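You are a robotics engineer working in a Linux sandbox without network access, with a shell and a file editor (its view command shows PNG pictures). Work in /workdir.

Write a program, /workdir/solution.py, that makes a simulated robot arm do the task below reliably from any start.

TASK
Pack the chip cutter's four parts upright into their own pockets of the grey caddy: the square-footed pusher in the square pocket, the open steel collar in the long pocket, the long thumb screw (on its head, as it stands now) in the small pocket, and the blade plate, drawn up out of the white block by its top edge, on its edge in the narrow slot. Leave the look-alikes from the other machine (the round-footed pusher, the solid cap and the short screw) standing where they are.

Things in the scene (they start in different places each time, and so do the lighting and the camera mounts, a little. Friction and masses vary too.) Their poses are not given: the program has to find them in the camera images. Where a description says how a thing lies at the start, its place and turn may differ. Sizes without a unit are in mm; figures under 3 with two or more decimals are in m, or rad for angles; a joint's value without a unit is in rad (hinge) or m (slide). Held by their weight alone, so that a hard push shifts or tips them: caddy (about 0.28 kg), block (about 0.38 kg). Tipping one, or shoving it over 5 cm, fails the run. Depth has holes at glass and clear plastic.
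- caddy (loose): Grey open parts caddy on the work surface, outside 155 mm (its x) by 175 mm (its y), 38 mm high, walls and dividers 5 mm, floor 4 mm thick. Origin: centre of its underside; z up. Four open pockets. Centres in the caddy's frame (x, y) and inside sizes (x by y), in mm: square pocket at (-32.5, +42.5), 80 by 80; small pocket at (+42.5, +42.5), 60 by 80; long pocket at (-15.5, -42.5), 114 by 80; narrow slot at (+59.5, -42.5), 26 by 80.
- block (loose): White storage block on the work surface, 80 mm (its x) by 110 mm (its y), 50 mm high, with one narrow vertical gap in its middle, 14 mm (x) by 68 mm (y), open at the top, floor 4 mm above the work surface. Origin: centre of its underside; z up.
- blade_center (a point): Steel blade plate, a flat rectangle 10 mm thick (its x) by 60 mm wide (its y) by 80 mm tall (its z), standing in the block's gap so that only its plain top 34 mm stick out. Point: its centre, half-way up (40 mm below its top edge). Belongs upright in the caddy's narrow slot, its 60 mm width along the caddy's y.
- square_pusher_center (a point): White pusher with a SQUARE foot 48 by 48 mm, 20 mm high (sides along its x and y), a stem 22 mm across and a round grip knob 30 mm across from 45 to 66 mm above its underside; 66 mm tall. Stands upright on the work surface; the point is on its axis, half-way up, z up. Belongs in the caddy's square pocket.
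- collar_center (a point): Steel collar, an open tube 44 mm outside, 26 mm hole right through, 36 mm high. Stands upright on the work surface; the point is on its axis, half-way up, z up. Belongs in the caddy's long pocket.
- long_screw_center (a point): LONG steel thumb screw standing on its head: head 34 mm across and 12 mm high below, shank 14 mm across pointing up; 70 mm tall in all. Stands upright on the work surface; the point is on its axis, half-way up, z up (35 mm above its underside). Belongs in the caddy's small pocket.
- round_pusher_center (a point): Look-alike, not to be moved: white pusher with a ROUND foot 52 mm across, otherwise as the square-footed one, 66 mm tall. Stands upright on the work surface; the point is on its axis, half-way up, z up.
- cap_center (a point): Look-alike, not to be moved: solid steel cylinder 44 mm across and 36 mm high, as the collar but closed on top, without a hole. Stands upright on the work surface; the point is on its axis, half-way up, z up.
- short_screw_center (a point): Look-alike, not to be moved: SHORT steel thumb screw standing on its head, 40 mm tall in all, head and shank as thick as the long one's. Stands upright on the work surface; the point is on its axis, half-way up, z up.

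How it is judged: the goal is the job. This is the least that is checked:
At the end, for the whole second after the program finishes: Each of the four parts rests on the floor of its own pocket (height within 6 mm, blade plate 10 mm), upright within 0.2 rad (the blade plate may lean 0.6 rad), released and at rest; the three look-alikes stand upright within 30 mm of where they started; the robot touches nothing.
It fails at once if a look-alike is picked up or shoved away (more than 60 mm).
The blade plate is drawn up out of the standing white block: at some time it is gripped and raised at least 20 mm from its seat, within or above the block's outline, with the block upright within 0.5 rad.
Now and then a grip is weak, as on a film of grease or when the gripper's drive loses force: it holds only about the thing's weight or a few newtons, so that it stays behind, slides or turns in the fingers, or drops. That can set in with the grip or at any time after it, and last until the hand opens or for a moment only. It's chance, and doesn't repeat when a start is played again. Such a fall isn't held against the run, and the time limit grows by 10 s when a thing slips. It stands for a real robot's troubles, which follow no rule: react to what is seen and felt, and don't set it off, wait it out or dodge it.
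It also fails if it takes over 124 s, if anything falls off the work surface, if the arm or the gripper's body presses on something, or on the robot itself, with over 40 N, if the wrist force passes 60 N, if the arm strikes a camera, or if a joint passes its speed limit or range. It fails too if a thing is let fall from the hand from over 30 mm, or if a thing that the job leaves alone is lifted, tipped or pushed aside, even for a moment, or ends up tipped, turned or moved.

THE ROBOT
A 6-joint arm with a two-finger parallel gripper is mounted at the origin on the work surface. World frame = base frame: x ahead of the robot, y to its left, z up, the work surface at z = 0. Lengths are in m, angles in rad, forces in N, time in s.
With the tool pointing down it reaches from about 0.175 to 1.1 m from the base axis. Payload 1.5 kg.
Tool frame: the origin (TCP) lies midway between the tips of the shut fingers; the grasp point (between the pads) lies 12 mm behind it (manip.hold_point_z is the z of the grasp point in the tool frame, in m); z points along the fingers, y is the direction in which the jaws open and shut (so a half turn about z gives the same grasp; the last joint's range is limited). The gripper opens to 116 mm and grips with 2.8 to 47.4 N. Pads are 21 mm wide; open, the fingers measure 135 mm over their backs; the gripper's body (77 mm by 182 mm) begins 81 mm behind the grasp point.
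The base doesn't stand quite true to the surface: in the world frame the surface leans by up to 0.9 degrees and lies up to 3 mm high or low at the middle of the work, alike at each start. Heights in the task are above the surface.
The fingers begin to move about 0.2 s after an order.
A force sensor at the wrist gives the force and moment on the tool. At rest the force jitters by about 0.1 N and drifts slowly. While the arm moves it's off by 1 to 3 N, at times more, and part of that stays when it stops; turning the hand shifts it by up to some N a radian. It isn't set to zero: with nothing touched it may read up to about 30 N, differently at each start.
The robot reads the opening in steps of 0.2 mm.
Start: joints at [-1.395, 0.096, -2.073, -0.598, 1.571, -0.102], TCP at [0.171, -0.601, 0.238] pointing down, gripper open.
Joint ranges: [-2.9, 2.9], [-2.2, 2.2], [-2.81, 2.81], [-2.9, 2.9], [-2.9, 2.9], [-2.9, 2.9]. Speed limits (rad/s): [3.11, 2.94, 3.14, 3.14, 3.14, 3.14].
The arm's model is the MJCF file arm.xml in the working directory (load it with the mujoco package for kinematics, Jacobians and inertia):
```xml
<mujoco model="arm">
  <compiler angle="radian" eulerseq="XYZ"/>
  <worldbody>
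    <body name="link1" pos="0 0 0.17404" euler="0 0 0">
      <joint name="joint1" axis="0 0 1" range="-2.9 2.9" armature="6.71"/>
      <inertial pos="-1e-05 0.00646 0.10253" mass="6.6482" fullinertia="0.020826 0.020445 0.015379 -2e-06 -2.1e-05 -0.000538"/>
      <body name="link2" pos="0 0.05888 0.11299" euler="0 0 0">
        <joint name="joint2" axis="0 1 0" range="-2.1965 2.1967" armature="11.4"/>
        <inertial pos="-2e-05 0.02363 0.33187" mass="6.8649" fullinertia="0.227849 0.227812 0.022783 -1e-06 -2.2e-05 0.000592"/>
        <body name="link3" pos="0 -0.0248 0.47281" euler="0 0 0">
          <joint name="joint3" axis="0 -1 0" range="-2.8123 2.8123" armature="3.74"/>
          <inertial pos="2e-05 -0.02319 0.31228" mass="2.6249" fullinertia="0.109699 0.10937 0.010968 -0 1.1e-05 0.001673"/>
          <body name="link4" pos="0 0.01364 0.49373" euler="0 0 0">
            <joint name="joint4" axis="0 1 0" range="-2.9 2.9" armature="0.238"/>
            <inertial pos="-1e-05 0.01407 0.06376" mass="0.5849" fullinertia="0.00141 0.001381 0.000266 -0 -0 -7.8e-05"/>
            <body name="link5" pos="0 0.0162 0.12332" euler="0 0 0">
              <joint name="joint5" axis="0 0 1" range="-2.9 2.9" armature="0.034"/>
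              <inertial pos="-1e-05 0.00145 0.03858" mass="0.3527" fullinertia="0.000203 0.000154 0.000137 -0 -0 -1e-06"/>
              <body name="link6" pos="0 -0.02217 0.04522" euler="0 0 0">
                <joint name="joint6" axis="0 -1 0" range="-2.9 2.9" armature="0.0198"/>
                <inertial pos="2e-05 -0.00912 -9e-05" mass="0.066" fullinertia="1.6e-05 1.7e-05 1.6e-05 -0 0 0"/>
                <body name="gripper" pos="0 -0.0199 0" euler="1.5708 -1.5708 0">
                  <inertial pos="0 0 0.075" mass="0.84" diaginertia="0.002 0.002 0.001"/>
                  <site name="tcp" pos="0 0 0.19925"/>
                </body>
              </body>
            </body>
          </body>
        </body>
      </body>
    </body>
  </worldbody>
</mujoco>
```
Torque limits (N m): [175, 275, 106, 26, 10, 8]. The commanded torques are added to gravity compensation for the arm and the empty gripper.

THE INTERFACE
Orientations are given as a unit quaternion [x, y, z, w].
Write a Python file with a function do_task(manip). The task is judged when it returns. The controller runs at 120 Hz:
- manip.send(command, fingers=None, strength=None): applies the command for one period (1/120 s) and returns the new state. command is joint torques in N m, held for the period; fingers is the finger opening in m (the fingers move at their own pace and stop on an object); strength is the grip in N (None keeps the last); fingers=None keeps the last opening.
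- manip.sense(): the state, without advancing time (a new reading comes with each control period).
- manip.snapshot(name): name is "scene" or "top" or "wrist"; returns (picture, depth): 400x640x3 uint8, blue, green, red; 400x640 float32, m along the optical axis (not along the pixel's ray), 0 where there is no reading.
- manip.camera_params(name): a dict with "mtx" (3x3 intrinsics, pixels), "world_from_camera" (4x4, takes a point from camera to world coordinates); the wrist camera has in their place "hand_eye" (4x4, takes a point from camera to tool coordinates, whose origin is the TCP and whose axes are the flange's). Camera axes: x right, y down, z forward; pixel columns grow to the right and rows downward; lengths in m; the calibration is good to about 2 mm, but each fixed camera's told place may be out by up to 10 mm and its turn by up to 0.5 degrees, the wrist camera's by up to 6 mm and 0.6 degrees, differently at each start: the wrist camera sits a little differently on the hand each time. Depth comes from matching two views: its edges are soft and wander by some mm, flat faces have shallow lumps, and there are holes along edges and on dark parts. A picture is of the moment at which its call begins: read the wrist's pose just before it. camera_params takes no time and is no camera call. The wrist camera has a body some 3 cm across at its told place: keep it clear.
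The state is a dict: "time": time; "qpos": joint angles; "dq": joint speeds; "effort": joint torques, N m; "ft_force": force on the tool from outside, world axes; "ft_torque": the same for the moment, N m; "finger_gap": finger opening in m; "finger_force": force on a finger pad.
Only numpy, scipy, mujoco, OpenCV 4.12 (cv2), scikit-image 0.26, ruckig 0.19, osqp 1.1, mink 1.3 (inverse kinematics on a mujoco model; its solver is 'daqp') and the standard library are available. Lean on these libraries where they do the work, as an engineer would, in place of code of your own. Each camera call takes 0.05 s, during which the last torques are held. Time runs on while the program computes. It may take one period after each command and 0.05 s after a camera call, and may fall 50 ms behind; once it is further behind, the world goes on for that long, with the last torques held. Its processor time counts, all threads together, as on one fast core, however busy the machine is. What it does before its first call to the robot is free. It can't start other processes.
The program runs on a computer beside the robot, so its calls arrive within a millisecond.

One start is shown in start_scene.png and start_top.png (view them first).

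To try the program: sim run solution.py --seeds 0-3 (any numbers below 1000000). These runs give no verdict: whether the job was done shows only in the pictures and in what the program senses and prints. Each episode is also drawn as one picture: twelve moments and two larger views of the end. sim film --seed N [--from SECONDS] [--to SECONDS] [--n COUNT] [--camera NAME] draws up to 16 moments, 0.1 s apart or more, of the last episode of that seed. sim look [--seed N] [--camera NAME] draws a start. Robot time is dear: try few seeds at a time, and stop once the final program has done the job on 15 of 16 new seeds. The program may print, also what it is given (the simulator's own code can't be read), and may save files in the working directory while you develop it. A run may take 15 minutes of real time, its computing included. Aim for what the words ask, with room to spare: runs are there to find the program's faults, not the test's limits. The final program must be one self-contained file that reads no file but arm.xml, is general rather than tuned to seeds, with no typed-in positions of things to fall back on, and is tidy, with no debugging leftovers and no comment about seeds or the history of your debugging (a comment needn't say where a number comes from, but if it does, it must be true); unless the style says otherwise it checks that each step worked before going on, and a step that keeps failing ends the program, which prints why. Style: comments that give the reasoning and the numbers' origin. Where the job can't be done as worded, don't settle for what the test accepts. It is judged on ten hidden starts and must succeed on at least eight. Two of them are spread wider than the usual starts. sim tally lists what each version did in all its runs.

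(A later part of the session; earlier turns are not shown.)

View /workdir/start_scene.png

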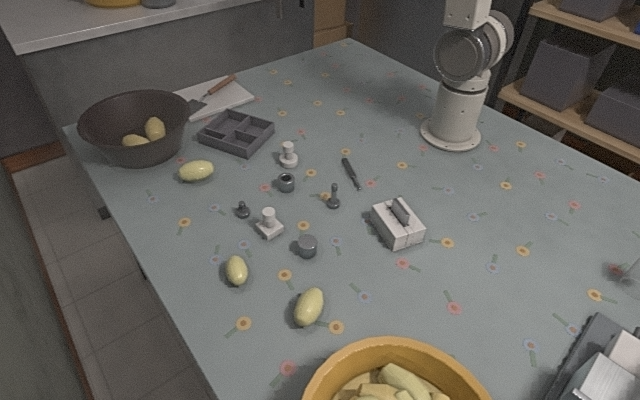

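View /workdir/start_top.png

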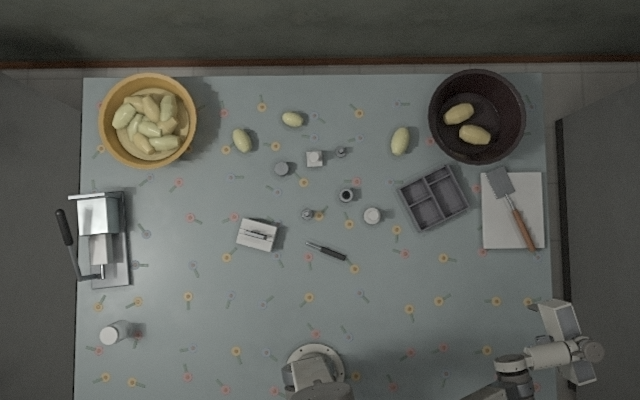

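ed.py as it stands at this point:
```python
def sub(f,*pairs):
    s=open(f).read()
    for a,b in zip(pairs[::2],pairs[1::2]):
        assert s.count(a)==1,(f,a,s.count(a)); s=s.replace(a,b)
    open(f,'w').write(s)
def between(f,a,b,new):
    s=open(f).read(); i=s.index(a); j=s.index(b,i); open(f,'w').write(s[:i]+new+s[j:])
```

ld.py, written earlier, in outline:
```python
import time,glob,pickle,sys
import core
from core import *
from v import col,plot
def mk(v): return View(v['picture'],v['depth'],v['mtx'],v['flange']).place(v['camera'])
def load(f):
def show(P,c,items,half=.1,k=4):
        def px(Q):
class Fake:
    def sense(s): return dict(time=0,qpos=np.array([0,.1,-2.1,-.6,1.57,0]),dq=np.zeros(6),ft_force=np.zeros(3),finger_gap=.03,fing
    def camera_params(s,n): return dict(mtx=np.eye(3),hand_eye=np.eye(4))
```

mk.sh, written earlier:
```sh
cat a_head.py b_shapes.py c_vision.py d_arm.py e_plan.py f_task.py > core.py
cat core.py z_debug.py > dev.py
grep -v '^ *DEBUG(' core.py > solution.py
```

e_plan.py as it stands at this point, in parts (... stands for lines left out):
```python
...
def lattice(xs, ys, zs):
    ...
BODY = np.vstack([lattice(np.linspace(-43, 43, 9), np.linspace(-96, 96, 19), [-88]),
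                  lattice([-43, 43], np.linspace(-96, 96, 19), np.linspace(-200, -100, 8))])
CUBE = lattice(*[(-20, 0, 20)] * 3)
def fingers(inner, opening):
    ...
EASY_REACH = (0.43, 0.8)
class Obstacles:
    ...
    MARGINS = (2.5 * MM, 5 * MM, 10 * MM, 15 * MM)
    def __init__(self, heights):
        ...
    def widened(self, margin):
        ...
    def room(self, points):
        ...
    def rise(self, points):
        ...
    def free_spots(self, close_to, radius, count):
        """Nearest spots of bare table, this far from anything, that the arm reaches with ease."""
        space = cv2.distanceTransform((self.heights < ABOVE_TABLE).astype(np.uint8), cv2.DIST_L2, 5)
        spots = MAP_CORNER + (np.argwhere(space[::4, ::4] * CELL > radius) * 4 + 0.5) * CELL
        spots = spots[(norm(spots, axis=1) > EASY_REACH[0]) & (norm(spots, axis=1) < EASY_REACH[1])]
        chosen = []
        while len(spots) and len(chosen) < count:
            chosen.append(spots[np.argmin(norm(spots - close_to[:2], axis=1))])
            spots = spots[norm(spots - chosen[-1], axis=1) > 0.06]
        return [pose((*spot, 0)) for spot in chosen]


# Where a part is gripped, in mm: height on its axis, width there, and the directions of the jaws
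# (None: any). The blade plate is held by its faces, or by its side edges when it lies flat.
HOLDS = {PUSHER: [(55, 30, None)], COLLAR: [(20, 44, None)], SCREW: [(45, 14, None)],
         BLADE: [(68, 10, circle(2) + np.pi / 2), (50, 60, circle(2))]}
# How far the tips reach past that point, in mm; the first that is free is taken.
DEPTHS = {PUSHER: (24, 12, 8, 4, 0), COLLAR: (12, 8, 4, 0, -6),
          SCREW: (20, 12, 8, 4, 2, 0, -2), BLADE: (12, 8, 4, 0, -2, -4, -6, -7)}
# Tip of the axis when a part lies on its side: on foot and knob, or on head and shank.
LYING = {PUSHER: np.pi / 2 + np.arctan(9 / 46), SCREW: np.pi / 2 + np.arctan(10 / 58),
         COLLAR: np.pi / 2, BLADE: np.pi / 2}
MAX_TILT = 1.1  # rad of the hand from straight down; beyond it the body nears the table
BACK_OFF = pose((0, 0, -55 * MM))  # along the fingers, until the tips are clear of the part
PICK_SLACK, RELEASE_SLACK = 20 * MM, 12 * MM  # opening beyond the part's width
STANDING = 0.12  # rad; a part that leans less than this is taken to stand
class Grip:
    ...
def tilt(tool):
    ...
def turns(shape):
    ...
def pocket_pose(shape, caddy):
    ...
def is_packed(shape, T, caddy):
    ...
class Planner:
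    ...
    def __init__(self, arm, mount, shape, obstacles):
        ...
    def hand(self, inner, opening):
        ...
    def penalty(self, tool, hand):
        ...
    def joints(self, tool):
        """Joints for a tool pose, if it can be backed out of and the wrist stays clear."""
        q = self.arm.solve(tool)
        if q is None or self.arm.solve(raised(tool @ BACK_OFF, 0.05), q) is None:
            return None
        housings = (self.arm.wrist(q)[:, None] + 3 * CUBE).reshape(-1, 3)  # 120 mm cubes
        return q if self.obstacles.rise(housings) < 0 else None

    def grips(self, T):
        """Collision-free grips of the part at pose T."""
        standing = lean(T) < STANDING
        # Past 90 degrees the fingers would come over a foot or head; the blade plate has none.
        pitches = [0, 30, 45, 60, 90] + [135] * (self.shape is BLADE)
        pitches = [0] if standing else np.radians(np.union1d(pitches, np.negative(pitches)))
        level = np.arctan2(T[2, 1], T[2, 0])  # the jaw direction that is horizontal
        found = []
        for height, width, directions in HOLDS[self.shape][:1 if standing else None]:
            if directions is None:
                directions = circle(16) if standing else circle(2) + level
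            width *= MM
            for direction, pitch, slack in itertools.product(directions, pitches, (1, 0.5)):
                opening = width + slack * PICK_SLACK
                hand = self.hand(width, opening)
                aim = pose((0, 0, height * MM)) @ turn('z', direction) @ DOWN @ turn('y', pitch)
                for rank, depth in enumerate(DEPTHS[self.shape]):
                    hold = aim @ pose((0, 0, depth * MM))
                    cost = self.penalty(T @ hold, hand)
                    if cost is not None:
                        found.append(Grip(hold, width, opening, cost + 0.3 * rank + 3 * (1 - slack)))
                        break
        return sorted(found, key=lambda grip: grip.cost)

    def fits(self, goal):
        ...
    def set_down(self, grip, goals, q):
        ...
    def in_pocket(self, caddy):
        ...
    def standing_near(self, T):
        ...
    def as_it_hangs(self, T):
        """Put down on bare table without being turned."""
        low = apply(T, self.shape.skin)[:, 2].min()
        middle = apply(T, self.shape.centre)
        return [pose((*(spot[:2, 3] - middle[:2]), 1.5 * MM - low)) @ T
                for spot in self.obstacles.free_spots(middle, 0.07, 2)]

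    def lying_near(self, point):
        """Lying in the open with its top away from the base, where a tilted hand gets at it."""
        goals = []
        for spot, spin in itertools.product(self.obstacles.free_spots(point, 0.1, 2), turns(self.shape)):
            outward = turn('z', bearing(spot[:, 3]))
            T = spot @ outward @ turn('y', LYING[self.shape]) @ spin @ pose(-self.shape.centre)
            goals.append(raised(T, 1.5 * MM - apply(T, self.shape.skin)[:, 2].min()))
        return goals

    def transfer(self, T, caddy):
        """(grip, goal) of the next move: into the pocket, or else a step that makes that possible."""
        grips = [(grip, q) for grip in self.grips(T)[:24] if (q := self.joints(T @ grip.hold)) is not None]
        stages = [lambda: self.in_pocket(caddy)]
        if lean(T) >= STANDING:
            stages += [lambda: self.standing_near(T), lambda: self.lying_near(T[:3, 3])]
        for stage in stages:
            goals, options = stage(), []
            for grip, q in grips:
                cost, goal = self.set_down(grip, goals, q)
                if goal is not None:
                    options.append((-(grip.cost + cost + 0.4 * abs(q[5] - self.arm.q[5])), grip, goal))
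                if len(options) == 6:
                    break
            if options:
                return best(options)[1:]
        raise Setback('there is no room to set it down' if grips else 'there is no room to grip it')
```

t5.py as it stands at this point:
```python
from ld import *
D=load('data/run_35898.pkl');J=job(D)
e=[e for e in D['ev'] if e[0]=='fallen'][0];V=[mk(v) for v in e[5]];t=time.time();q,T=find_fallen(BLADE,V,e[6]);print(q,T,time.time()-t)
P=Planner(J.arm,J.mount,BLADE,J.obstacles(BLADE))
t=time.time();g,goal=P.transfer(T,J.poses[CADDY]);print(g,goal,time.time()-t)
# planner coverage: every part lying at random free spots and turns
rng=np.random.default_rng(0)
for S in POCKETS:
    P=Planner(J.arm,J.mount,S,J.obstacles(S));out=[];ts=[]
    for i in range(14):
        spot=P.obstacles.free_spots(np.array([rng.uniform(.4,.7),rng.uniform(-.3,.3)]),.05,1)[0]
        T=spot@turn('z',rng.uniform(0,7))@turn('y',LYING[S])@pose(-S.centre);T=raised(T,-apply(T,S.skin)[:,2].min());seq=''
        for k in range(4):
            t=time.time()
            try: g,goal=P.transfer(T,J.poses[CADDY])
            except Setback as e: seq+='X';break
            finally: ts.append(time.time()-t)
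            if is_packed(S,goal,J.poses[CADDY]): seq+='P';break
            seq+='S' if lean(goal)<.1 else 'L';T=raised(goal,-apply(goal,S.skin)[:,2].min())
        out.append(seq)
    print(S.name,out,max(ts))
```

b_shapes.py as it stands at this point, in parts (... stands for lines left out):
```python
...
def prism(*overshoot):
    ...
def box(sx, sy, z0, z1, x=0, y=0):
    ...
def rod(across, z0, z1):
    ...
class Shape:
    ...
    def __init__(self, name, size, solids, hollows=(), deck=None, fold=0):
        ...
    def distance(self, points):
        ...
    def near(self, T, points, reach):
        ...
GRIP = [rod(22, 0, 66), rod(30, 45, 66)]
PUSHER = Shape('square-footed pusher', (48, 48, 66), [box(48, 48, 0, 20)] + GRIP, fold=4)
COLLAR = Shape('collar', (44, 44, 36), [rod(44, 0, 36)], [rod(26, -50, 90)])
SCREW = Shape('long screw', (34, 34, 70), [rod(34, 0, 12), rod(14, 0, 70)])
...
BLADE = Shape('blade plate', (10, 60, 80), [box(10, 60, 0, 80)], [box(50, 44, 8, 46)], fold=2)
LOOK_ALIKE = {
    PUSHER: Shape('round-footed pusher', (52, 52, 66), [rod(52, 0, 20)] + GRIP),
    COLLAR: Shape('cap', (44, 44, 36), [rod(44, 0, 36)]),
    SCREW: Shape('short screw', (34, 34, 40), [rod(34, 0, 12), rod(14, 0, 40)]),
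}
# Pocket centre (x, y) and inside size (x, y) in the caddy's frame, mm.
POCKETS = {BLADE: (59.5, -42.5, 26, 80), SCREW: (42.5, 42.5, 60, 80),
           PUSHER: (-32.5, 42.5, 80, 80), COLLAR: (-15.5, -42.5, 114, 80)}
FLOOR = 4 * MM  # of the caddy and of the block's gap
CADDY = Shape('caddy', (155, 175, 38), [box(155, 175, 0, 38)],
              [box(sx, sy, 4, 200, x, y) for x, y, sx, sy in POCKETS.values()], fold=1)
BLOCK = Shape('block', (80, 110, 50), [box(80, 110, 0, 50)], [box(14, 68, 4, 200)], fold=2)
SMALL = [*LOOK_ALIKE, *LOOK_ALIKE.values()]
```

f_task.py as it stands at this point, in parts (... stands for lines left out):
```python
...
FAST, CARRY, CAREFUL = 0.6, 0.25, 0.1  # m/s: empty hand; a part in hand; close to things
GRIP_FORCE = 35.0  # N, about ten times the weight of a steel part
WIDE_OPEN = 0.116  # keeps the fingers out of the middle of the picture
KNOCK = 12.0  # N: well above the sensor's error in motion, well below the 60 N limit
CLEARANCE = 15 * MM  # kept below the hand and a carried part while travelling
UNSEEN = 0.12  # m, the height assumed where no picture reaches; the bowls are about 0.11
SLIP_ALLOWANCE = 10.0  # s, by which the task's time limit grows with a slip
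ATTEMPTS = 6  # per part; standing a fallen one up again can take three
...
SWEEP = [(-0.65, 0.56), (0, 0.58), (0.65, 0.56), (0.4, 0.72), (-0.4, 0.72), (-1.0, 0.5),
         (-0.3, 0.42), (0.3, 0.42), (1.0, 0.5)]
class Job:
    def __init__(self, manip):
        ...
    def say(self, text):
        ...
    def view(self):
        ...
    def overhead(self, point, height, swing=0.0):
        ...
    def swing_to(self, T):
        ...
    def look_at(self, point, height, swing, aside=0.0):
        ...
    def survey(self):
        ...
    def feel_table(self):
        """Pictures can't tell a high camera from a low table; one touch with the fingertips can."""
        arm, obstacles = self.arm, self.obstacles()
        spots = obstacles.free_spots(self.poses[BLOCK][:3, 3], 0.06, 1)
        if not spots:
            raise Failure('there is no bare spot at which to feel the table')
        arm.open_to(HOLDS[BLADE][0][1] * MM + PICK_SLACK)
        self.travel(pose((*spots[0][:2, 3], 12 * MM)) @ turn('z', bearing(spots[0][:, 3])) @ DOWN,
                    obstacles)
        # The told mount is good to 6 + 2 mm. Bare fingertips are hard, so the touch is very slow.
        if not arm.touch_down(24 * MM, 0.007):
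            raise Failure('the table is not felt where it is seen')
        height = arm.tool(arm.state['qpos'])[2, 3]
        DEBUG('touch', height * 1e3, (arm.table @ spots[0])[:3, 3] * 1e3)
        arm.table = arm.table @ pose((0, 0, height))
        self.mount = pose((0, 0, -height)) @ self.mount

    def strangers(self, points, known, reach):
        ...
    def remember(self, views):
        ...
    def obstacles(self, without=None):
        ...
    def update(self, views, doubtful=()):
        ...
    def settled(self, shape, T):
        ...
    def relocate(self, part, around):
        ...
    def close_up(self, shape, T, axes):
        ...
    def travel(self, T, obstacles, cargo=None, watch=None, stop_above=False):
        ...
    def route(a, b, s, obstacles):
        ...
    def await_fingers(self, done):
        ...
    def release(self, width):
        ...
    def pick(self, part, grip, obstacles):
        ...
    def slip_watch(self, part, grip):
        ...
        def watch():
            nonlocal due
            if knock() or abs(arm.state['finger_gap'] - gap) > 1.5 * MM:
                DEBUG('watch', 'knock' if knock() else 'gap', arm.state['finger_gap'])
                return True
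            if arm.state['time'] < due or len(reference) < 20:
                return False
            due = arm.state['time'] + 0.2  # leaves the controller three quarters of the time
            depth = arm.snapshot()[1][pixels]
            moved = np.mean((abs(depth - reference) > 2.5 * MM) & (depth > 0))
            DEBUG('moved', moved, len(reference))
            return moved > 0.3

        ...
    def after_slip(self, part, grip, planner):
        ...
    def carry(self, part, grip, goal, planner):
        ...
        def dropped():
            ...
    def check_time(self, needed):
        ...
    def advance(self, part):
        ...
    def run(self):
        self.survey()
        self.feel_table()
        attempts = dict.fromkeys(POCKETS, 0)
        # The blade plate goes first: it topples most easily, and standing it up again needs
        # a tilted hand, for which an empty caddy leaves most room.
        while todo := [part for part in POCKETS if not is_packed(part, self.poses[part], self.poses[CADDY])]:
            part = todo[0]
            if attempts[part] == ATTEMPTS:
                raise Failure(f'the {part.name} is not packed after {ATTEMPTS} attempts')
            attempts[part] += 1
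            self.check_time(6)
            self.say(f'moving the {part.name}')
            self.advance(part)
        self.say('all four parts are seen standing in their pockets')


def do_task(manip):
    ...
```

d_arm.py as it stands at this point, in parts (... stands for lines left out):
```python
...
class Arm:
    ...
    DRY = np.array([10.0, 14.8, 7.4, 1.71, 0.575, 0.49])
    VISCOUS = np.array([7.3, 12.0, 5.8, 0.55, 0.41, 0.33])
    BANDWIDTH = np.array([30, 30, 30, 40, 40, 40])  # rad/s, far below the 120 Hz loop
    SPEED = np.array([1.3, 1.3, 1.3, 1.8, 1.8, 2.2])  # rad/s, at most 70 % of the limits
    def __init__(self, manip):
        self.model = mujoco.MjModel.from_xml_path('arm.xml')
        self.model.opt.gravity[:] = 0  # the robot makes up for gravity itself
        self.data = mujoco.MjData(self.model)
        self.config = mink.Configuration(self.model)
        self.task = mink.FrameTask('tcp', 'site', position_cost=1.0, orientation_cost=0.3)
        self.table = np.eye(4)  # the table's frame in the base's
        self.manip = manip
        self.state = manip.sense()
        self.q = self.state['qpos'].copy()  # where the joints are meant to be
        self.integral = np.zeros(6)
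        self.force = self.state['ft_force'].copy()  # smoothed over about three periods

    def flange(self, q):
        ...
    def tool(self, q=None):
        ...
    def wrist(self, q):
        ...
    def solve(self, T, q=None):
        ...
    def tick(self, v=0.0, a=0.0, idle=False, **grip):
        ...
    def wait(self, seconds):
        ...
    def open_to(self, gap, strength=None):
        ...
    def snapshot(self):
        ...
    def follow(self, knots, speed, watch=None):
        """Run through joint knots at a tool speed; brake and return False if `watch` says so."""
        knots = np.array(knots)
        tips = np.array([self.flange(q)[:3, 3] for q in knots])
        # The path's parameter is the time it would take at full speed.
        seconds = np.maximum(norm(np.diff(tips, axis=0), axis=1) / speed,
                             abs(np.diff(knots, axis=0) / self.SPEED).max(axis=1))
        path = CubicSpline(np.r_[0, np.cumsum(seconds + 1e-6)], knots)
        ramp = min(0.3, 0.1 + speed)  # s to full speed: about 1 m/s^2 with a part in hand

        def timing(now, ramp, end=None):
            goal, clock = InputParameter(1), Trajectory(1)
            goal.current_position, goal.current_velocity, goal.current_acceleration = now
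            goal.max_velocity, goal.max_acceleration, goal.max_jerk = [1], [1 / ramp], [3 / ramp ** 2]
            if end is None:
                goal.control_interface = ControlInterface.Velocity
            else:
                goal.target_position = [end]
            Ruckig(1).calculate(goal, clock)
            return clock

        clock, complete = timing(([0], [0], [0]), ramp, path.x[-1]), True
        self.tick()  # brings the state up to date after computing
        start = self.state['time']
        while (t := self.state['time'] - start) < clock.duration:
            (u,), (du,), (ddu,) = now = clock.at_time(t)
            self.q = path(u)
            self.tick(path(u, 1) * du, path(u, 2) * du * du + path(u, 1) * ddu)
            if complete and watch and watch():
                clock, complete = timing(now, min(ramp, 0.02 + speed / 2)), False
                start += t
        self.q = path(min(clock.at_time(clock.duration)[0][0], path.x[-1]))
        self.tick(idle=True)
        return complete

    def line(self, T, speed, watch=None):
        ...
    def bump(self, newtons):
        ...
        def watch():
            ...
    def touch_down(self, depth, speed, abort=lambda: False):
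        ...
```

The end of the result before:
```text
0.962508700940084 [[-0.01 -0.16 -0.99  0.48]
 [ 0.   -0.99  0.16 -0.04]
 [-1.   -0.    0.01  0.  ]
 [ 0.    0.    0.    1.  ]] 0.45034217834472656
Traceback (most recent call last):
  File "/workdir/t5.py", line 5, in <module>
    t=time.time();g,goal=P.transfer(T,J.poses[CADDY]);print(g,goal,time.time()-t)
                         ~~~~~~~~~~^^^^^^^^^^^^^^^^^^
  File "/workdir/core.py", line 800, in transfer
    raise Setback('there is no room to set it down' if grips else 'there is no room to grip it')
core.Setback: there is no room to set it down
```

```bash
cd /workdir; python - <<'E'
from ed import *
sub('e_plan.py',"""        for spot, spin in itertools.product(self.obstacles.free_spots(point, 0.1, 2), turns(self.shape)):
            outward = turn('z', bearing(spot[:, 3]))
""","""        spots = self.obstacles.free_spots(point, 0.1, 2)
        for spot, skew, spin in itertools.product(spots, (-0.7, 0, 0.7), turns(self.shape)):
            outward = turn('z', bearing(spot[:, 3]) + skew)
""")
E
sh mk.sh; python t5.py
```

```text
0.962508700940084 [[-0.01 -0.16 -0.99  0.48]
 [ 0.   -0.99  0.16 -0.04]
 [-1.   -0.    0.01  0.  ]
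 [ 0.    0.    0.    1.  ]] 0.4589052200317383
Grip(hold=array([[-0.  ,  0.  ,  1.  ,  0.  ],
       [ 0.  ,  1.  , -0.  ,  0.  ],
       [-1.  ,  0.  , -0.  ,  0.05],
       [ 0.  ,  0.  ,  0.  ,  1.  ]]), width=0.06, opening=0.08, cost=np.float64(1.9005014642236413)) [[ 0.   -0.87  0.49  0.52]
 [ 0.    0.49  0.87  0.17]
 [-1.    0.    0.    0.01]
 [ 0.    0.    0.    1.  ]] 0.034479379653930664
blade plate ['LP', 'P', 'P', 'P', 'LP', 'LP', 'P', 'LP', 'P', 'LP', 'P', 'P', 'P', 'P'] 0.04286003112792969
long screw ['P', 'LP', 'LP', 'P', 'P', 'P', 'P', 'P', 'LP', 'P', 'LLLL', 'P', 'P', 'LP'] 0.04069876670837402
square-footed pusher ['P', 'LLLL', 'X', 'X', 'P', 'P', 'LLLL', 'P', 'LP', 'P', 'P', 'P', 'P', 'P'] 0.029145002365112305
collar ['P', 'SP', 'P', 'SP', 'P', 'P', 'P', 'P', 'P', 'P', 'SP', 'LP', 'P', 'SP'] 0.04131913185119629
```

```bash
cd /workdir; cat >> t5.py <<'E'
E
python - <<'E'
s=open('t5.py').read()
s=s.replace("        out.append(seq)","""        out.append(seq)
        if seq[-1] in 'XL':
            print(seq,T[:3,2:].T)
            for g in P.grips(T):
                q=P.joints(T@g.hold)
                if g.opening-g.width>.015: print('  ',round(g.cost,2),round(tilt(T@g.hold),2),(T@g.hold)[:3,2:].T.ravel(),q,P.arm.solve(T@g.hold) is not None, None if q is None else [round(float(P.set_down(g,G,q)[0]),1) for G in (P.in_pocket(J.poses[CADDY]),P.standing_near(T),P.lying_near(T[:3,3]))])""")
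open('t5.py','w').write(s)
E
python t5.py | tail -n +12
```

```text
blade plate ['LP', 'P', 'P', 'P', 'LP', 'LP', 'P', 'LP', 'P', 'LP', 'P', 'P', 'P', 'P'] 0.04494786262512207
LLLL [[ 0.34  0.93 -0.17]
 [ 0.53  0.28  0.02]]
   2.02 0.17 [-0.06 -0.16 -0.99  0.54  0.32  0.01] [ 0.48  0.56 -2.07 -0.92  1.44  2.41] True [inf, inf, 1.3]
   2.02 0.17 [-0.06 -0.16 -0.99  0.54  0.32  0.01] [ 0.48  0.56 -2.07 -0.92  1.44 -0.73] True [inf, inf, 1.3]
long screw ['P', 'LP', 'LP', 'P', 'P', 'P', 'P', 'P', 'LP', 'P', 'LLLL', 'P', 'P', 'LP'] 0.04218912124633789
LLLL [[ 0.67 -0.71 -0.19]
 [ 0.74 -0.07  0.03]]
   1.45 0.19 [-0.13  0.14 -0.98  0.77 -0.1   0.  ] [-0.24  0.74 -1.67 -0.69  1.66 -2.57] True [inf, inf, 1.2]
   1.45 0.19 [-0.13  0.14 -0.98  0.77 -0.1   0.  ] [-0.24  0.74 -1.67 -0.69  1.66  0.57] True [inf, inf, 1.2]
   8.96 0.72 [-0.45  0.48 -0.75  0.77 -0.1   0.01] None True None
   8.96 0.72 [-0.45  0.48 -0.75  0.77 -0.1   0.01] None True None
X [[ 0.98  0.1  -0.19]
 [ 0.62  0.29  0.03]]
X [[ 0.9   0.4  -0.19]
 [ 0.62  0.28  0.03]]
LLLL [[ 0.36  0.91 -0.19]
 [ 0.54  0.27  0.03]]
   1.45 0.19 [-0.07 -0.18 -0.98  0.56  0.32  0.  ] [ 0.47  0.58 -2.03 -0.88  1.43  2.43] True [inf, inf, 1.3]
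   1.45 0.19 [-0.07 -0.18 -0.98  0.56  0.32  0.  ] [ 0.47  0.58 -2.03 -0.88  1.43 -0.72] True [inf, inf, 1.3]
square-footed pusher ['P', 'LLLL', 'X', 'X', 'P', 'P', 'LLLL', 'P', 'LP', 'P', 'P', 'P', 'P', 'P'] 0.03131747245788574
collar ['P', 'SP', 'P', 'SP', 'P', 'P', 'P', 'P', 'P', 'P', 'SP', 'LP', 'P', 'SP'] 0.044614315032958984
```

```bash
cd /workdir; python - <<'E'
from ed import *
between('e_plan.py',"    def lying_near(","    def transfer",'''    def lying_near(self, T):
        """Lying with its top away from the base, where a tilted hand has room to stand it up."""
        goals = []
        for spot, skew in itertools.product(self.obstacles.free_spots(T[:, 3], 0.07, 12), (-0.7, 0, 0.7)):
            goal = (spot @ turn('z', bearing(spot[:, 3]) + skew) @ turn('y', LYING[self.shape])
                    @ pose(-self.shape.centre))
            goal = raised(goal, -apply(goal, self.shape.skin)[:, 2].min())
            if any(tilt(grip.hold) < MAX_TILT and self.joints(goal @ grip.hold) is not None
                   for grip in self.grips(goal)):
                goals += [raised(goal, 1.5 * MM) @ spin for spin in turns(self.shape)]
            if len(goals) >= 6 * len(turns(self.shape)):
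                break
        return goals

''')
sub('e_plan.py',"self.lying_near(T[:3, 3])","self.lying_near(T)")
E
sed -i 's/lying_near(T\[:3,3\])/lying_near(T)/' t5.py; sh mk.sh; python t5.py | tail -n +12;  (cat dev.py z_inject.py; echo "_DROP={'blade plate':.35,'long screw':.11}") > inj.py; sim run inj.py --seeds 2-3
```

```text
blade plate ['LP', 'P', 'P', 'P', 'LP', 'LP', 'P', 'LP', 'P', 'LP', 'P', 'P', 'P', 'P'] 0.31459641456604004
long screw ['P', 'LP', 'LP', 'P', 'P', 'P', 'P', 'P', 'LP', 'P', 'LP', 'P', 'P', 'LP'] 0.16881871223449707
X [[ 0.98  0.1  -0.19]
 [ 0.62  0.29  0.03]]
X [[ 0.9   0.4  -0.19]
 [ 0.62  0.28  0.03]]
square-footed pusher ['P', 'LP', 'X', 'X', 'P', 'P', 'LP', 'P', 'LP', 'P', 'P', 'P', 'P', 'P'] 0.15430760383605957
collar ['P', 'SP', 'P', 'SP', 'P', 'P', 'P', 'P', 'P', 'P', 'SP', 'LSP', 'P', 'SP'] 0.07112836837768555
seed 2: ran (39.09 s, 5.69 s of it while the program computed)
  peaks (forces smoothed over 0.04 s; joint_speed as a share of its limit): {'wrist_N': 14.61, 'joint_speed': 0.7}
  printed:
       [10.3] calib [  5.38  -0.49  -0.43  -4.09  -4.57  -6.99 -12.37  -4.2 ] 23 6 [0.3  1.51 3.69]
       [15.6] touch 2.9 [ 481.24 -338.71   -0.78]
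      15.6 s  moving the blade plate
       [15.6] plan blade plate cost 1.0 open 30.0 hold [-0.  0. 56.] tilts 0.0 0.0 goal [400.03 303.55   4.  ] 0.0
       [18.9] grip 9.9 34.94
       INJECT 20.95
       [21.2] watch gap 0.01
      21.4 s  the blade plate slips
       [21.5] close blade plate 0.0 [0. 0. 0.] [-0.  0.  0.]
       [21.6] down False [-0.25 -0.1  64.88] [ -0.23  -2.71 -10.86]
      21.6 s  the blade plate has left the fingers
       [25.8] update blade plate 1.0 1.0 0.0 [0. 0. 0.] 0.0
       [25.8] fallen blade plate 0.97 6445 [[-0.25  0.97  0.01] [ 0.45  0.05  0.  ]]
      25.8 s  found the blade plate, leaning 1.56 rad
      25.8 s  moving the blade plate
      25.8 s  blade plate: there is no room to grip it
      28.8 s  moving the blade plate
      28.8 s  blade plate: there is no room to grip it
      30.9 s  moving the blade plate
      30.9 s  blade plate: there is no room to grip it
      33.1 s  moving the blade plate
      33.1 s  blade plate: there is no room to grip it
      35.3 s  moving the blade plate
      35.3 s  blade plate: there is no room to grip it
      37.5 s  giving up: the blade plate is not packed after 6 attempts
    data/run_05071.pkl
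seed 3: ran (70.8 s, 4.28 s of it while the program computed)
  peaks (forces smoothed over 0.04 s; joint_speed as a share of its limit): {'wrist_N': 18.82, 'joint_speed': 0.7}
  printed:
       [10.3] calib [  0.08  -0.68   2.54   4.14   1.2   -4.21 -12.59  -4.27] 23 6 [0.44 1.57 2.72]
       [16.5] touch 0.01 [291.26 361.23  -7.51]
      16.5 s  moving the blade plate
       [16.5] plan blade plate cost 1.0 open 30.0 hold [ 0. -0. 56.] tilts 0.0 0.0 goal [ 508.  -306.4    4. ] 0.0
       [19.5] grip 9.9 34.85
       [20.9] moved 0.72 472
      21.1 s  the blade plate slips
       [24.8] down True [0.88 0.38 1.28] [ 1.39 -1.18 11.17]
       [28.3] update caddy 0 0.0 0.0 [0. 0. 0.] 0.0
      28.3 s  moving the blade plate
       [28.3] plan blade plate cost 1.0 open 30.0 hold [-0.  0. 56.] tilts 0.0 0.0 goal [ 508.  -306.4    4. ] 0.0
       [31.1] grip 9.9 34.98
       [36.1] down True [ 0.7  -0.15  0.56] [2.99 1.15 6.2 ]
      37.9 s  moving the long screw
       [37.9] plan long screw cost 1.0 open 34.0 hold [ 0. -0. 25.] tilts 0.0 0.0 goal [ 484.06 -222.54    4.  ] 0.0
       [40.7] grip 13.28 35.0
       INJECT 43.1417
       [43.4] watch gap 0.02
      43.6 s  the long screw slips
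       [43.7] close long screw 0.72 [-1.94 -0.   16.55] [0.01 0.   0.  ]
       [44.1] watch gap 0.01
      44.2 s  the long screw slips
       [47.3] down True [ 0.97 -0.28  1.24] [ 2.85  2.59 12.5 ]
      50.8 s  moving the square-footed pusher
       [50.8] plan square-footed pusher cost 1.0 open 50.0 hold [ 0. -0. 31.] tilts 0.0 0.0 goal [ 408.97 -226.79    4.  ] 0.0
       [53.5] grip 28.8 35.0
       [57.0] down True [ 0.21 -0.16 -0.21] [2.02 0.75 8.88]
      58.9 s  moving the collar
       [58.9] plan collar cost 1.0 open 64.0 hold [ 0. -0.  8.] tilts 0.0 0.0 goal [ 434.5  -311.56    4.  ] 0.0
       [62.1] grip 43.65 35.0
       [67.3] down False [ 0.02  0.14 -3.91] [ 3.89 -0.25  2.38]
      69.2 s  all four parts are seen standing in their pockets
    data/run_35898.pkl
seed 2 drawn, picture: /workdir/pics/film_16_2.png
seed 3 drawn, picture: /workdir/pics/film_16_3.png
2 run
```

```bash
cd /workdir; cat > t6.py <<'E'
from ld import *
D=load('data/run_35898.pkl');J=job(D);L=D['log'];t=L[:,0];R=[]
for a,b in((61.5,68.5),(19,25.5)):
    k=(t>a)&(t<b);z=[J.arm.tool(q)[2,3] for q in L[k,7:13]]
    R+=[plot(t[k],L[k,13:16],name='F',h=130),plot(t[k],z,name='z',h=90),plot(t[k],L[k,16],name='gap',h=70),plot(t[k],L[k,17],name='ff',h=70)]
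print([(round(m[0],1),round(float(m[1]),2)) for m in D['moved'] if m[0]>62 or m[0]<25])
D=load('data/run_05071.pkl');e=[e for e in D['ev'] if e[0]=='fallen'][0]
R.append(np.hstack([v['picture'] for v in e[5]]))
cv2.imwrite('pics/m.png',np.vstack(R))
E
python t6.py
```

View /workdir/pics/m.png

```text
[(19.9, 0.01), (20.1, 0.01), (20.3, 0.01), (20.5, 0.0), (20.7, 0.0), (20.9, 0.72), (21.6, 0.01), (21.8, 0.0), (22.0, 0.0), (22.2, 0.01), (62.5, 0.06), (62.7, 0.06), (62.9, 0.06), (63.1, 0.07), (63.3, 0.06), (63.5, 0.05), (63.7, 0.06), (63.9, 0.06), (64.1, 0.06), (64.3, 0.06), (64.5, 0.06), (64.7, 0.06), (64.9, 0.06), (65.1, 0.06), (65.3, 0.06), (65.5, 0.06), (65.7, 0.06), (65.9, 0.06), (66.1, 0.05)]
```

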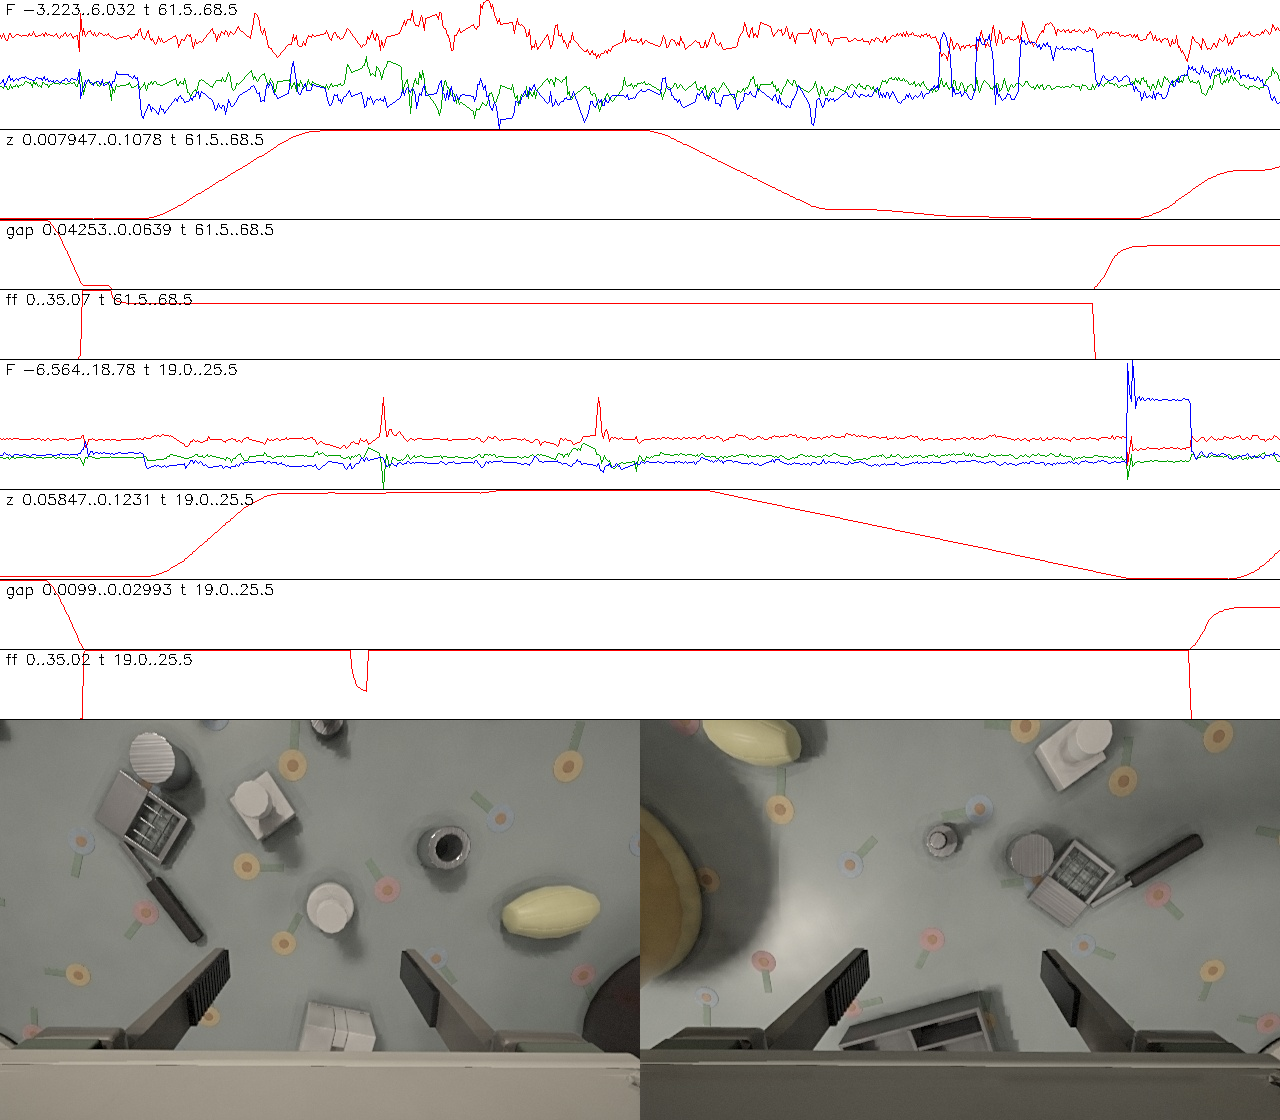

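```bash
cd /workdir; python - <<'E'
from ed import *
sub('b_shapes.py',"""POCKETS = {BLADE: (59.5, -42.5, 26, 80), SCREW: (42.5, 42.5, 60, 80),
           PUSHER: (-32.5, 42.5, 80, 80), COLLAR: (-15.5, -42.5, 114, 80)}""","""POCKETS = {COLLAR: (-15.5, -42.5, 114, 80), PUSHER: (-32.5, 42.5, 80, 80),
           SCREW: (42.5, 42.5, 60, 80), BLADE: (59.5, -42.5, 26, 80)}""")
sub('f_task.py',"""        # The blade plate goes first: it topples most easily, and standing it up again needs
        # a tilted hand, for which an empty caddy leaves most room.
""","""        # Shortest first, so that no part has to be lifted over a taller one in the caddy. The
        # blade plate, which has furthest to go, then also crosses the emptiest table.
""","""            if knock() or abs(arm.state['finger_gap'] - gap) > 1.5 * MM:
                DEBUG('watch', 'knock' if knock() else 'gap', arm.state['finger_gap'])
""","""            if (knock() or abs(arm.state['finger_gap'] - gap) > 2 * MM
                    or arm.state['finger_force'] < GRIP_FORCE / 2):
                DEBUG('watch', knock(), arm.state['finger_gap'] * 1e3, arm.state['finger_force'])
""","if arm.state['time'] < due or len","if arm.state['time'] < due or not arm.coasting or len",
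"arm.open_to(HOLDS[BLADE][0][1] * MM + PICK_SLACK)","arm.open_to(40 * MM)",
"spots = obstacles.free_spots(self.poses[BLOCK][:3, 3], 0.06, 1)","spots = obstacles.free_spots(self.poses[COLLAR][:3, 3], 0.06, 1)")
sub('d_arm.py',"""            (u,), (du,), (ddu,) = now = clock.at_time(t)
""","""            (u,), (du,), (ddu,) = clock.at_time(t)
            self.coasting = du > 0.3 and abs(clock.at_time(t + 0.07)[2][0] - ddu) < 0.5
""","""                clock, complete = timing(now, min(ramp, 0.02 + speed / 2)), False
                start += t
""","""                now = clock.at_time(min(self.state['time'] - start, clock.duration))
                clock, complete = timing(now, min(ramp, 0.02 + speed / 2)), False
                start = self.state['time']
""","""        self.integral = np.zeros(6)
""","""        self.integral = np.zeros(6)
        self.coasting = False  # whether the move can bear its torques being held for a picture
""")
between('e_plan.py',"# Where a part is gripped","# How far the tips","""# Where a part is gripped, in mm: height on its axis and width there.
HOLDS = {PUSHER: (55, 30), COLLAR: (20, 44), SCREW: (45, 14), BLADE: (68, 10)}
""")
between('e_plan.py',"    def grips(self","    def fits(",'''    def aims(self, T):
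        """Ways to take the part at pose T: (tool pose on its axis, width, extra cost)."""
        height, width = np.array(HOLDS[self.shape]) * MM
        standing, blade = lean(T) < STANDING, self.shape is BLADE
        # A lying round part is taken with the jaws level, a standing one from any side.
        jaws = (circle(2) + np.pi / 2 if blade else circle(16) if standing
                else circle(2) + bearing(T[2]))
        frames = [(pose((0, 0, height)) @ turn('z', a), width, 0) for a in jaws]
        if standing:
            return [(frame @ DOWN, width, extra) for frame, width, extra in frames]
        if blade:
            # Lying flat it is held by its side edges, best near its middle, or else by its ends.
            frames += [(pose((0, 0, z * MM)) @ turn('z', a), BLADE.size[1], extra)
                       for z, extra in ((50, 0), (62, 2), (35, 2), (22, 3)) for a in circle(2)]
            frames += [(pose(BLADE.centre + (0, y * MM, 0)) @ turn('x', a), BLADE.size[2], 3)
                       for y in (-15, 0, 15) for a in circle(2) + np.pi / 2]
        # Past 90 degrees the fingers would come over a foot or head; the blade plate has none.
        pitches = np.radians([30, 45, 60, 90] + [135] * blade)
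        return [(frame @ DOWN @ turn('y', pitch), width, extra)
                for frame, width, extra in frames for pitch in (0, *pitches, *-pitches)]

    def grips(self, T):
        """Collision-free grips of the part at pose T, best first."""
        found = []
        for (aim, width, extra), slack in itertools.product(self.aims(T), (1, 0.5)):
            if tilt(T @ aim) > MAX_TILT:
                continue
            opening = width + slack * PICK_SLACK
            hand = self.hand(width, opening)
            for rank, depth in enumerate(DEPTHS[self.shape]):
                hold = aim @ pose((0, 0, depth * MM))
                cost = self.penalty(T @ hold, hand)
                if cost is not None:
                    found.append(Grip(hold, width, opening, cost + extra + 0.3 * rank + 3 * (1 - slack)))
                    break
        return sorted(found, key=lambda grip: grip.cost)

''')
sub('e_plan.py',"self.grips(T)[:24]","self.grips(T)[:60]","""            if any(tilt(grip.hold) < MAX_TILT and self.joints""","""            if any(tilt(grip.hold) < MAX_TILT and self.joints""")
E
sh mk.sh; python t5.py | tail -n +10;  (cat dev.py z_inject.py; echo "_DROP={'blade plate':.3,'long screw':.13}") > inj.py; sim run inj.py --seeds 2,6
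```

```text
seed 2: ran (95.47 s, 6.65 s of it while the program computed)
  peaks (forces smoothed over 0.04 s; joint_speed as a share of its limit): {'wrist_N': 16.82, 'joint_speed': 0.71}
  printed:
       [10.5] calib [  5.3   -0.14  -0.51  -4.07  -4.09  -7.06 -12.39  -4.29] 23 6 [0.55 1.4  3.05]
       [15.9] touch 2.96 [ 751.24 -138.72   -2.11]
      15.9 s  moving the collar
       [15.9] plan collar cost 1.0 open 64.0 hold [ 0. -0.  8.] tilts 0.0 0.0 goal [331.88 333.42   4.  ] 0.0
       [18.6] grip 43.42 35.0
       [24.2] down True [ 0.32  0.37 -0.17] [-1.05 -3.71  1.24]
      26.1 s  moving the square-footed pusher
       [26.1] plan square-footed pusher cost 1.0 open 50.0 hold [ 0.  0. 31.] tilts 0.0 0.0 goal [350.58 417.98   4.  ] 0.0
       [28.8] grip 28.8 35.0
       [33.9] down True [ 0.26  0.35 -0.16] [-3.71 -5.61  3.49]
      35.8 s  moving the long screw
       [35.8] plan long screw cost 1.0 open 34.0 hold [ 0. -0. 25.] tilts 0.0 0.0 goal [419.63 387.31   4.  ] 0.0
       [38.7] grip 13.28 35.0
       INJECT 40.4083
       [40.7] watch False 17.55 0.0
      40.9 s  the long screw slips
       [41.0] close long screw 0.0 [-0. -0.  0.] [0. 0. 0.]
       [41.1] down False [ 0.3  -0.08 52.99] [ -0.24  -2.43 -10.86]
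      41.1 s  the long screw has left the fingers
       [44.5] update long screw 1.0 1.0 0.0 [0. 0. 0.] 0.0
       [44.5] fallen long screw 0.99 7965 [[ 0.93 -0.34 -0.16] [ 0.49  0.35  0.02]]
      44.5 s  found the long screw, leaning 1.73 rad
      44.5 s  moving the long screw
       [44.5] plan long screw cost 9.69 open 34.0 hold [-1.49 -0.89 46.  ] tilts 0.69 1.05 goal [420.69 386.47   4.  ] 0.0
       [48.1] grip 12.15 35.0
       [48.6] moved 0.58 951
      48.7 s  the long screw slips
       [50.1] down True [ 0.39  0.38 -0.35] [-0.84 -5.64  5.22]
      54.4 s  moving the long screw
       [54.4] plan long screw cost 2.01 open 34.0 hold [ 3.34  2.2  45.  ] tilts 0.16 0.26 goal [467.37 287.72  20.16] 1.74
       [57.1] grip 13.28 34.98
       [59.4] down True [ 0.4   0.32 -1.54] [-0.14 -1.42 -2.51]
      61.3 s  moving the long screw
       [61.3] plan long screw cost 4.13 open 34.0 hold [ 1.09  1.35 44.  ] tilts 0.69 1.05 goal [422.08 386.71   4.  ] 0.0
       [64.1] grip 12.82 34.99
       [68.3] down True [0.15 0.86 1.44] [-1.8  -4.96 -0.74]
      70.4 s  moving the blade plate
       [70.4] plan blade plate cost 1.0 open 30.0 hold [-0.  0. 56.] tilts 0.0 0.0 goal [402.81 303.37   4.  ] 0.0
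       [72.1] close blade plate 0.98 [2.66 0.84 0.  ] [-0. -0.  0.]
       [73.4] grip 9.9 34.9
       INJECT 75.9333
       [76.1] watch False 10.12 7.85
      76.3 s  the blade plate slips
       [76.5] close blade plate 0.47 [-14.19  -0.    63.77] [0.91 0.   1.41]
       [76.7] down False [ 0.1  -0.09 65.15] [ -0.67  -2.58 -10.95]
      76.7 s  the blade plate has left the fingers
       [80.8] update caddy 0.12 0.0 0.0 [-0.49 -0.4   0.  ] 0.0
       [80.8] update blade plate 1.0 1.0 0.0 [0. 0. 0.] 0.0
       [80.8] fallen blade plate 0.96 26517 [[-0.29  0.96  0.  ] [ 0.58  0.14  0.  ]]
      80.8 s  found the blade plate, leaning 1.57 rad
      80.8 s  moving the collar
      80.8 s  collar: there is no room to grip it
       [84.7] update caddy 0.82 0.22 0.56 [-2.61  1.64  0.  ] 0.0
      84.7 s  moving the blade plate
       [84.7] plan blade plate cost 5.24 open 80.0 hold [-4.24  0.   54.24] tilts 0.78 0.79 goal [399.99 303.77   4.  ] 0.0
       [87.8] grip 58.95 34.97
       [91.7] down True [0.27 0.47 0.71] [-0.68 -4.79  6.11]
      93.7 s  all four parts are seen standing in their pockets
    data/run_05071.pkl
seed 6: ran (68.21 s, 5.05 s of it while the program computed)
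  peaks (forces smoothed over 0.04 s; joint_speed as a share of its limit): {'wrist_N': 21.86, 'joint_speed': 0.7}
  printed:
       [10.4] calib [  0.46  -2.07   2.75   2.23   3.21   0.21 -12.42  -4.52] 21 7 [0.17 0.59 1.32]
       [16.5] touch -4.52 [571.24 -88.73   3.9 ]
      16.5 s  moving the collar
       [16.5] plan collar cost 1.0 open 64.0 hold [ 0. -0.  8.] tilts 0.0 0.0 goal [559.47 277.76   4.  ] 0.0
       [19.2] grip 43.42 35.0
       [23.5] down True [ 0.25  0.47 -0.02] [-6.78  8.39 12.34]
      25.4 s  moving the square-footed pusher
       [25.4] plan square-footed pusher cost 1.0 open 50.0 hold [ 0.  0. 31.] tilts 0.0 0.0 goal [552.97 365.18   4.  ] 0.0
       [28.2] grip 28.8 35.0
       [32.4] down True [ 0.24  0.55 -0.14] [-7.64  8.66 13.09]
      34.2 s  moving the long screw
       [34.2] plan long screw cost 1.0 open 34.0 hold [ 0. -0. 25.] tilts 0.0 0.0 goal [628.13 355.51   4.  ] 0.0
       [37.1] grip 13.28 35.0
       INJECT 38.875
       [39.1] watch False 13.72 5.61
      39.3 s  the long screw slips
       [39.4] close long screw 1.0 [ 0.77  0.   15.05] [ 0.03 -0.    0.  ]
       [42.8] down True [ 0.71  0.45 -0.01] [-4.2   7.85 13.19]
      46.7 s  moving the blade plate
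       [46.7] plan blade plate cost 1.0 open 30.0 hold [-0.  0. 56.] tilts 0.0 0.0 goal [634.48 269.08   4.  ] 0.0
       [49.8] grip 9.9 34.95
       INJECT 52.4
       [52.6] watch False 9.9 10.06
      52.8 s  the blade plate slips
       [53.0] close blade plate 0.04 [41.7   0.   13.54] [-0.5   0.    0.13]
       [53.1] down False [ 0.11 -0.16 65.17] [-4.6   9.54  0.62]
      53.1 s  the blade plate has left the fingers
       [56.4] update blade plate 1.0 1.0 0.0 [0. 0. 0.] 0.0
       [56.4] fallen blade plate 0.94 11717 [[ 0.24  0.97 -0.  ] [ 0.57  0.12  0.03]]
      56.4 s  found the blade plate, leaning 1.58 rad
      56.4 s  moving the blade plate
       [56.4] plan blade plate cost 2.12 open 30.0 hold [ -0.   -10.39  62.  ] tilts 0.53 1.05 goal [634.75 268.36   4.  ] 0.0
       [60.1] grip 9.9 34.82
       [63.2] moved 0.17 1189
       [63.9] down True [0.08 0.4  1.09] [-4.04  8.55  7.1 ]
       [66.5] update blade plate 0.54 0.1 0.77 [-0.19 -0.33 -0.36] 0.02
      66.5 s  all four parts are seen standing in their pockets
    data/run_30010.pkl
seed 2 drawn, picture: /workdir/pics/film_18_2.png
seed 6 drawn, picture: /workdir/pics/film_18_6.png
2 run
Traceback (most recent call last):
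  File "/workdir/t5.py", line 3, in <module>
    e=[e for e in D['ev'] if e[0]=='fallen'][0];V=[mk(v) for v in e[5]];t=time.time();q,T=find_fallen(BLADE,V,e[6]);print(q,T,time.time()-t)
      ~~~~~~~~~~~~~~~~~~~~~~~~~~~~~~~~~~~~~~^^^
IndexError: list index out of range
```

View /workdir/pics/film_18_2.png

View /workdir/pics/film_18_6.png

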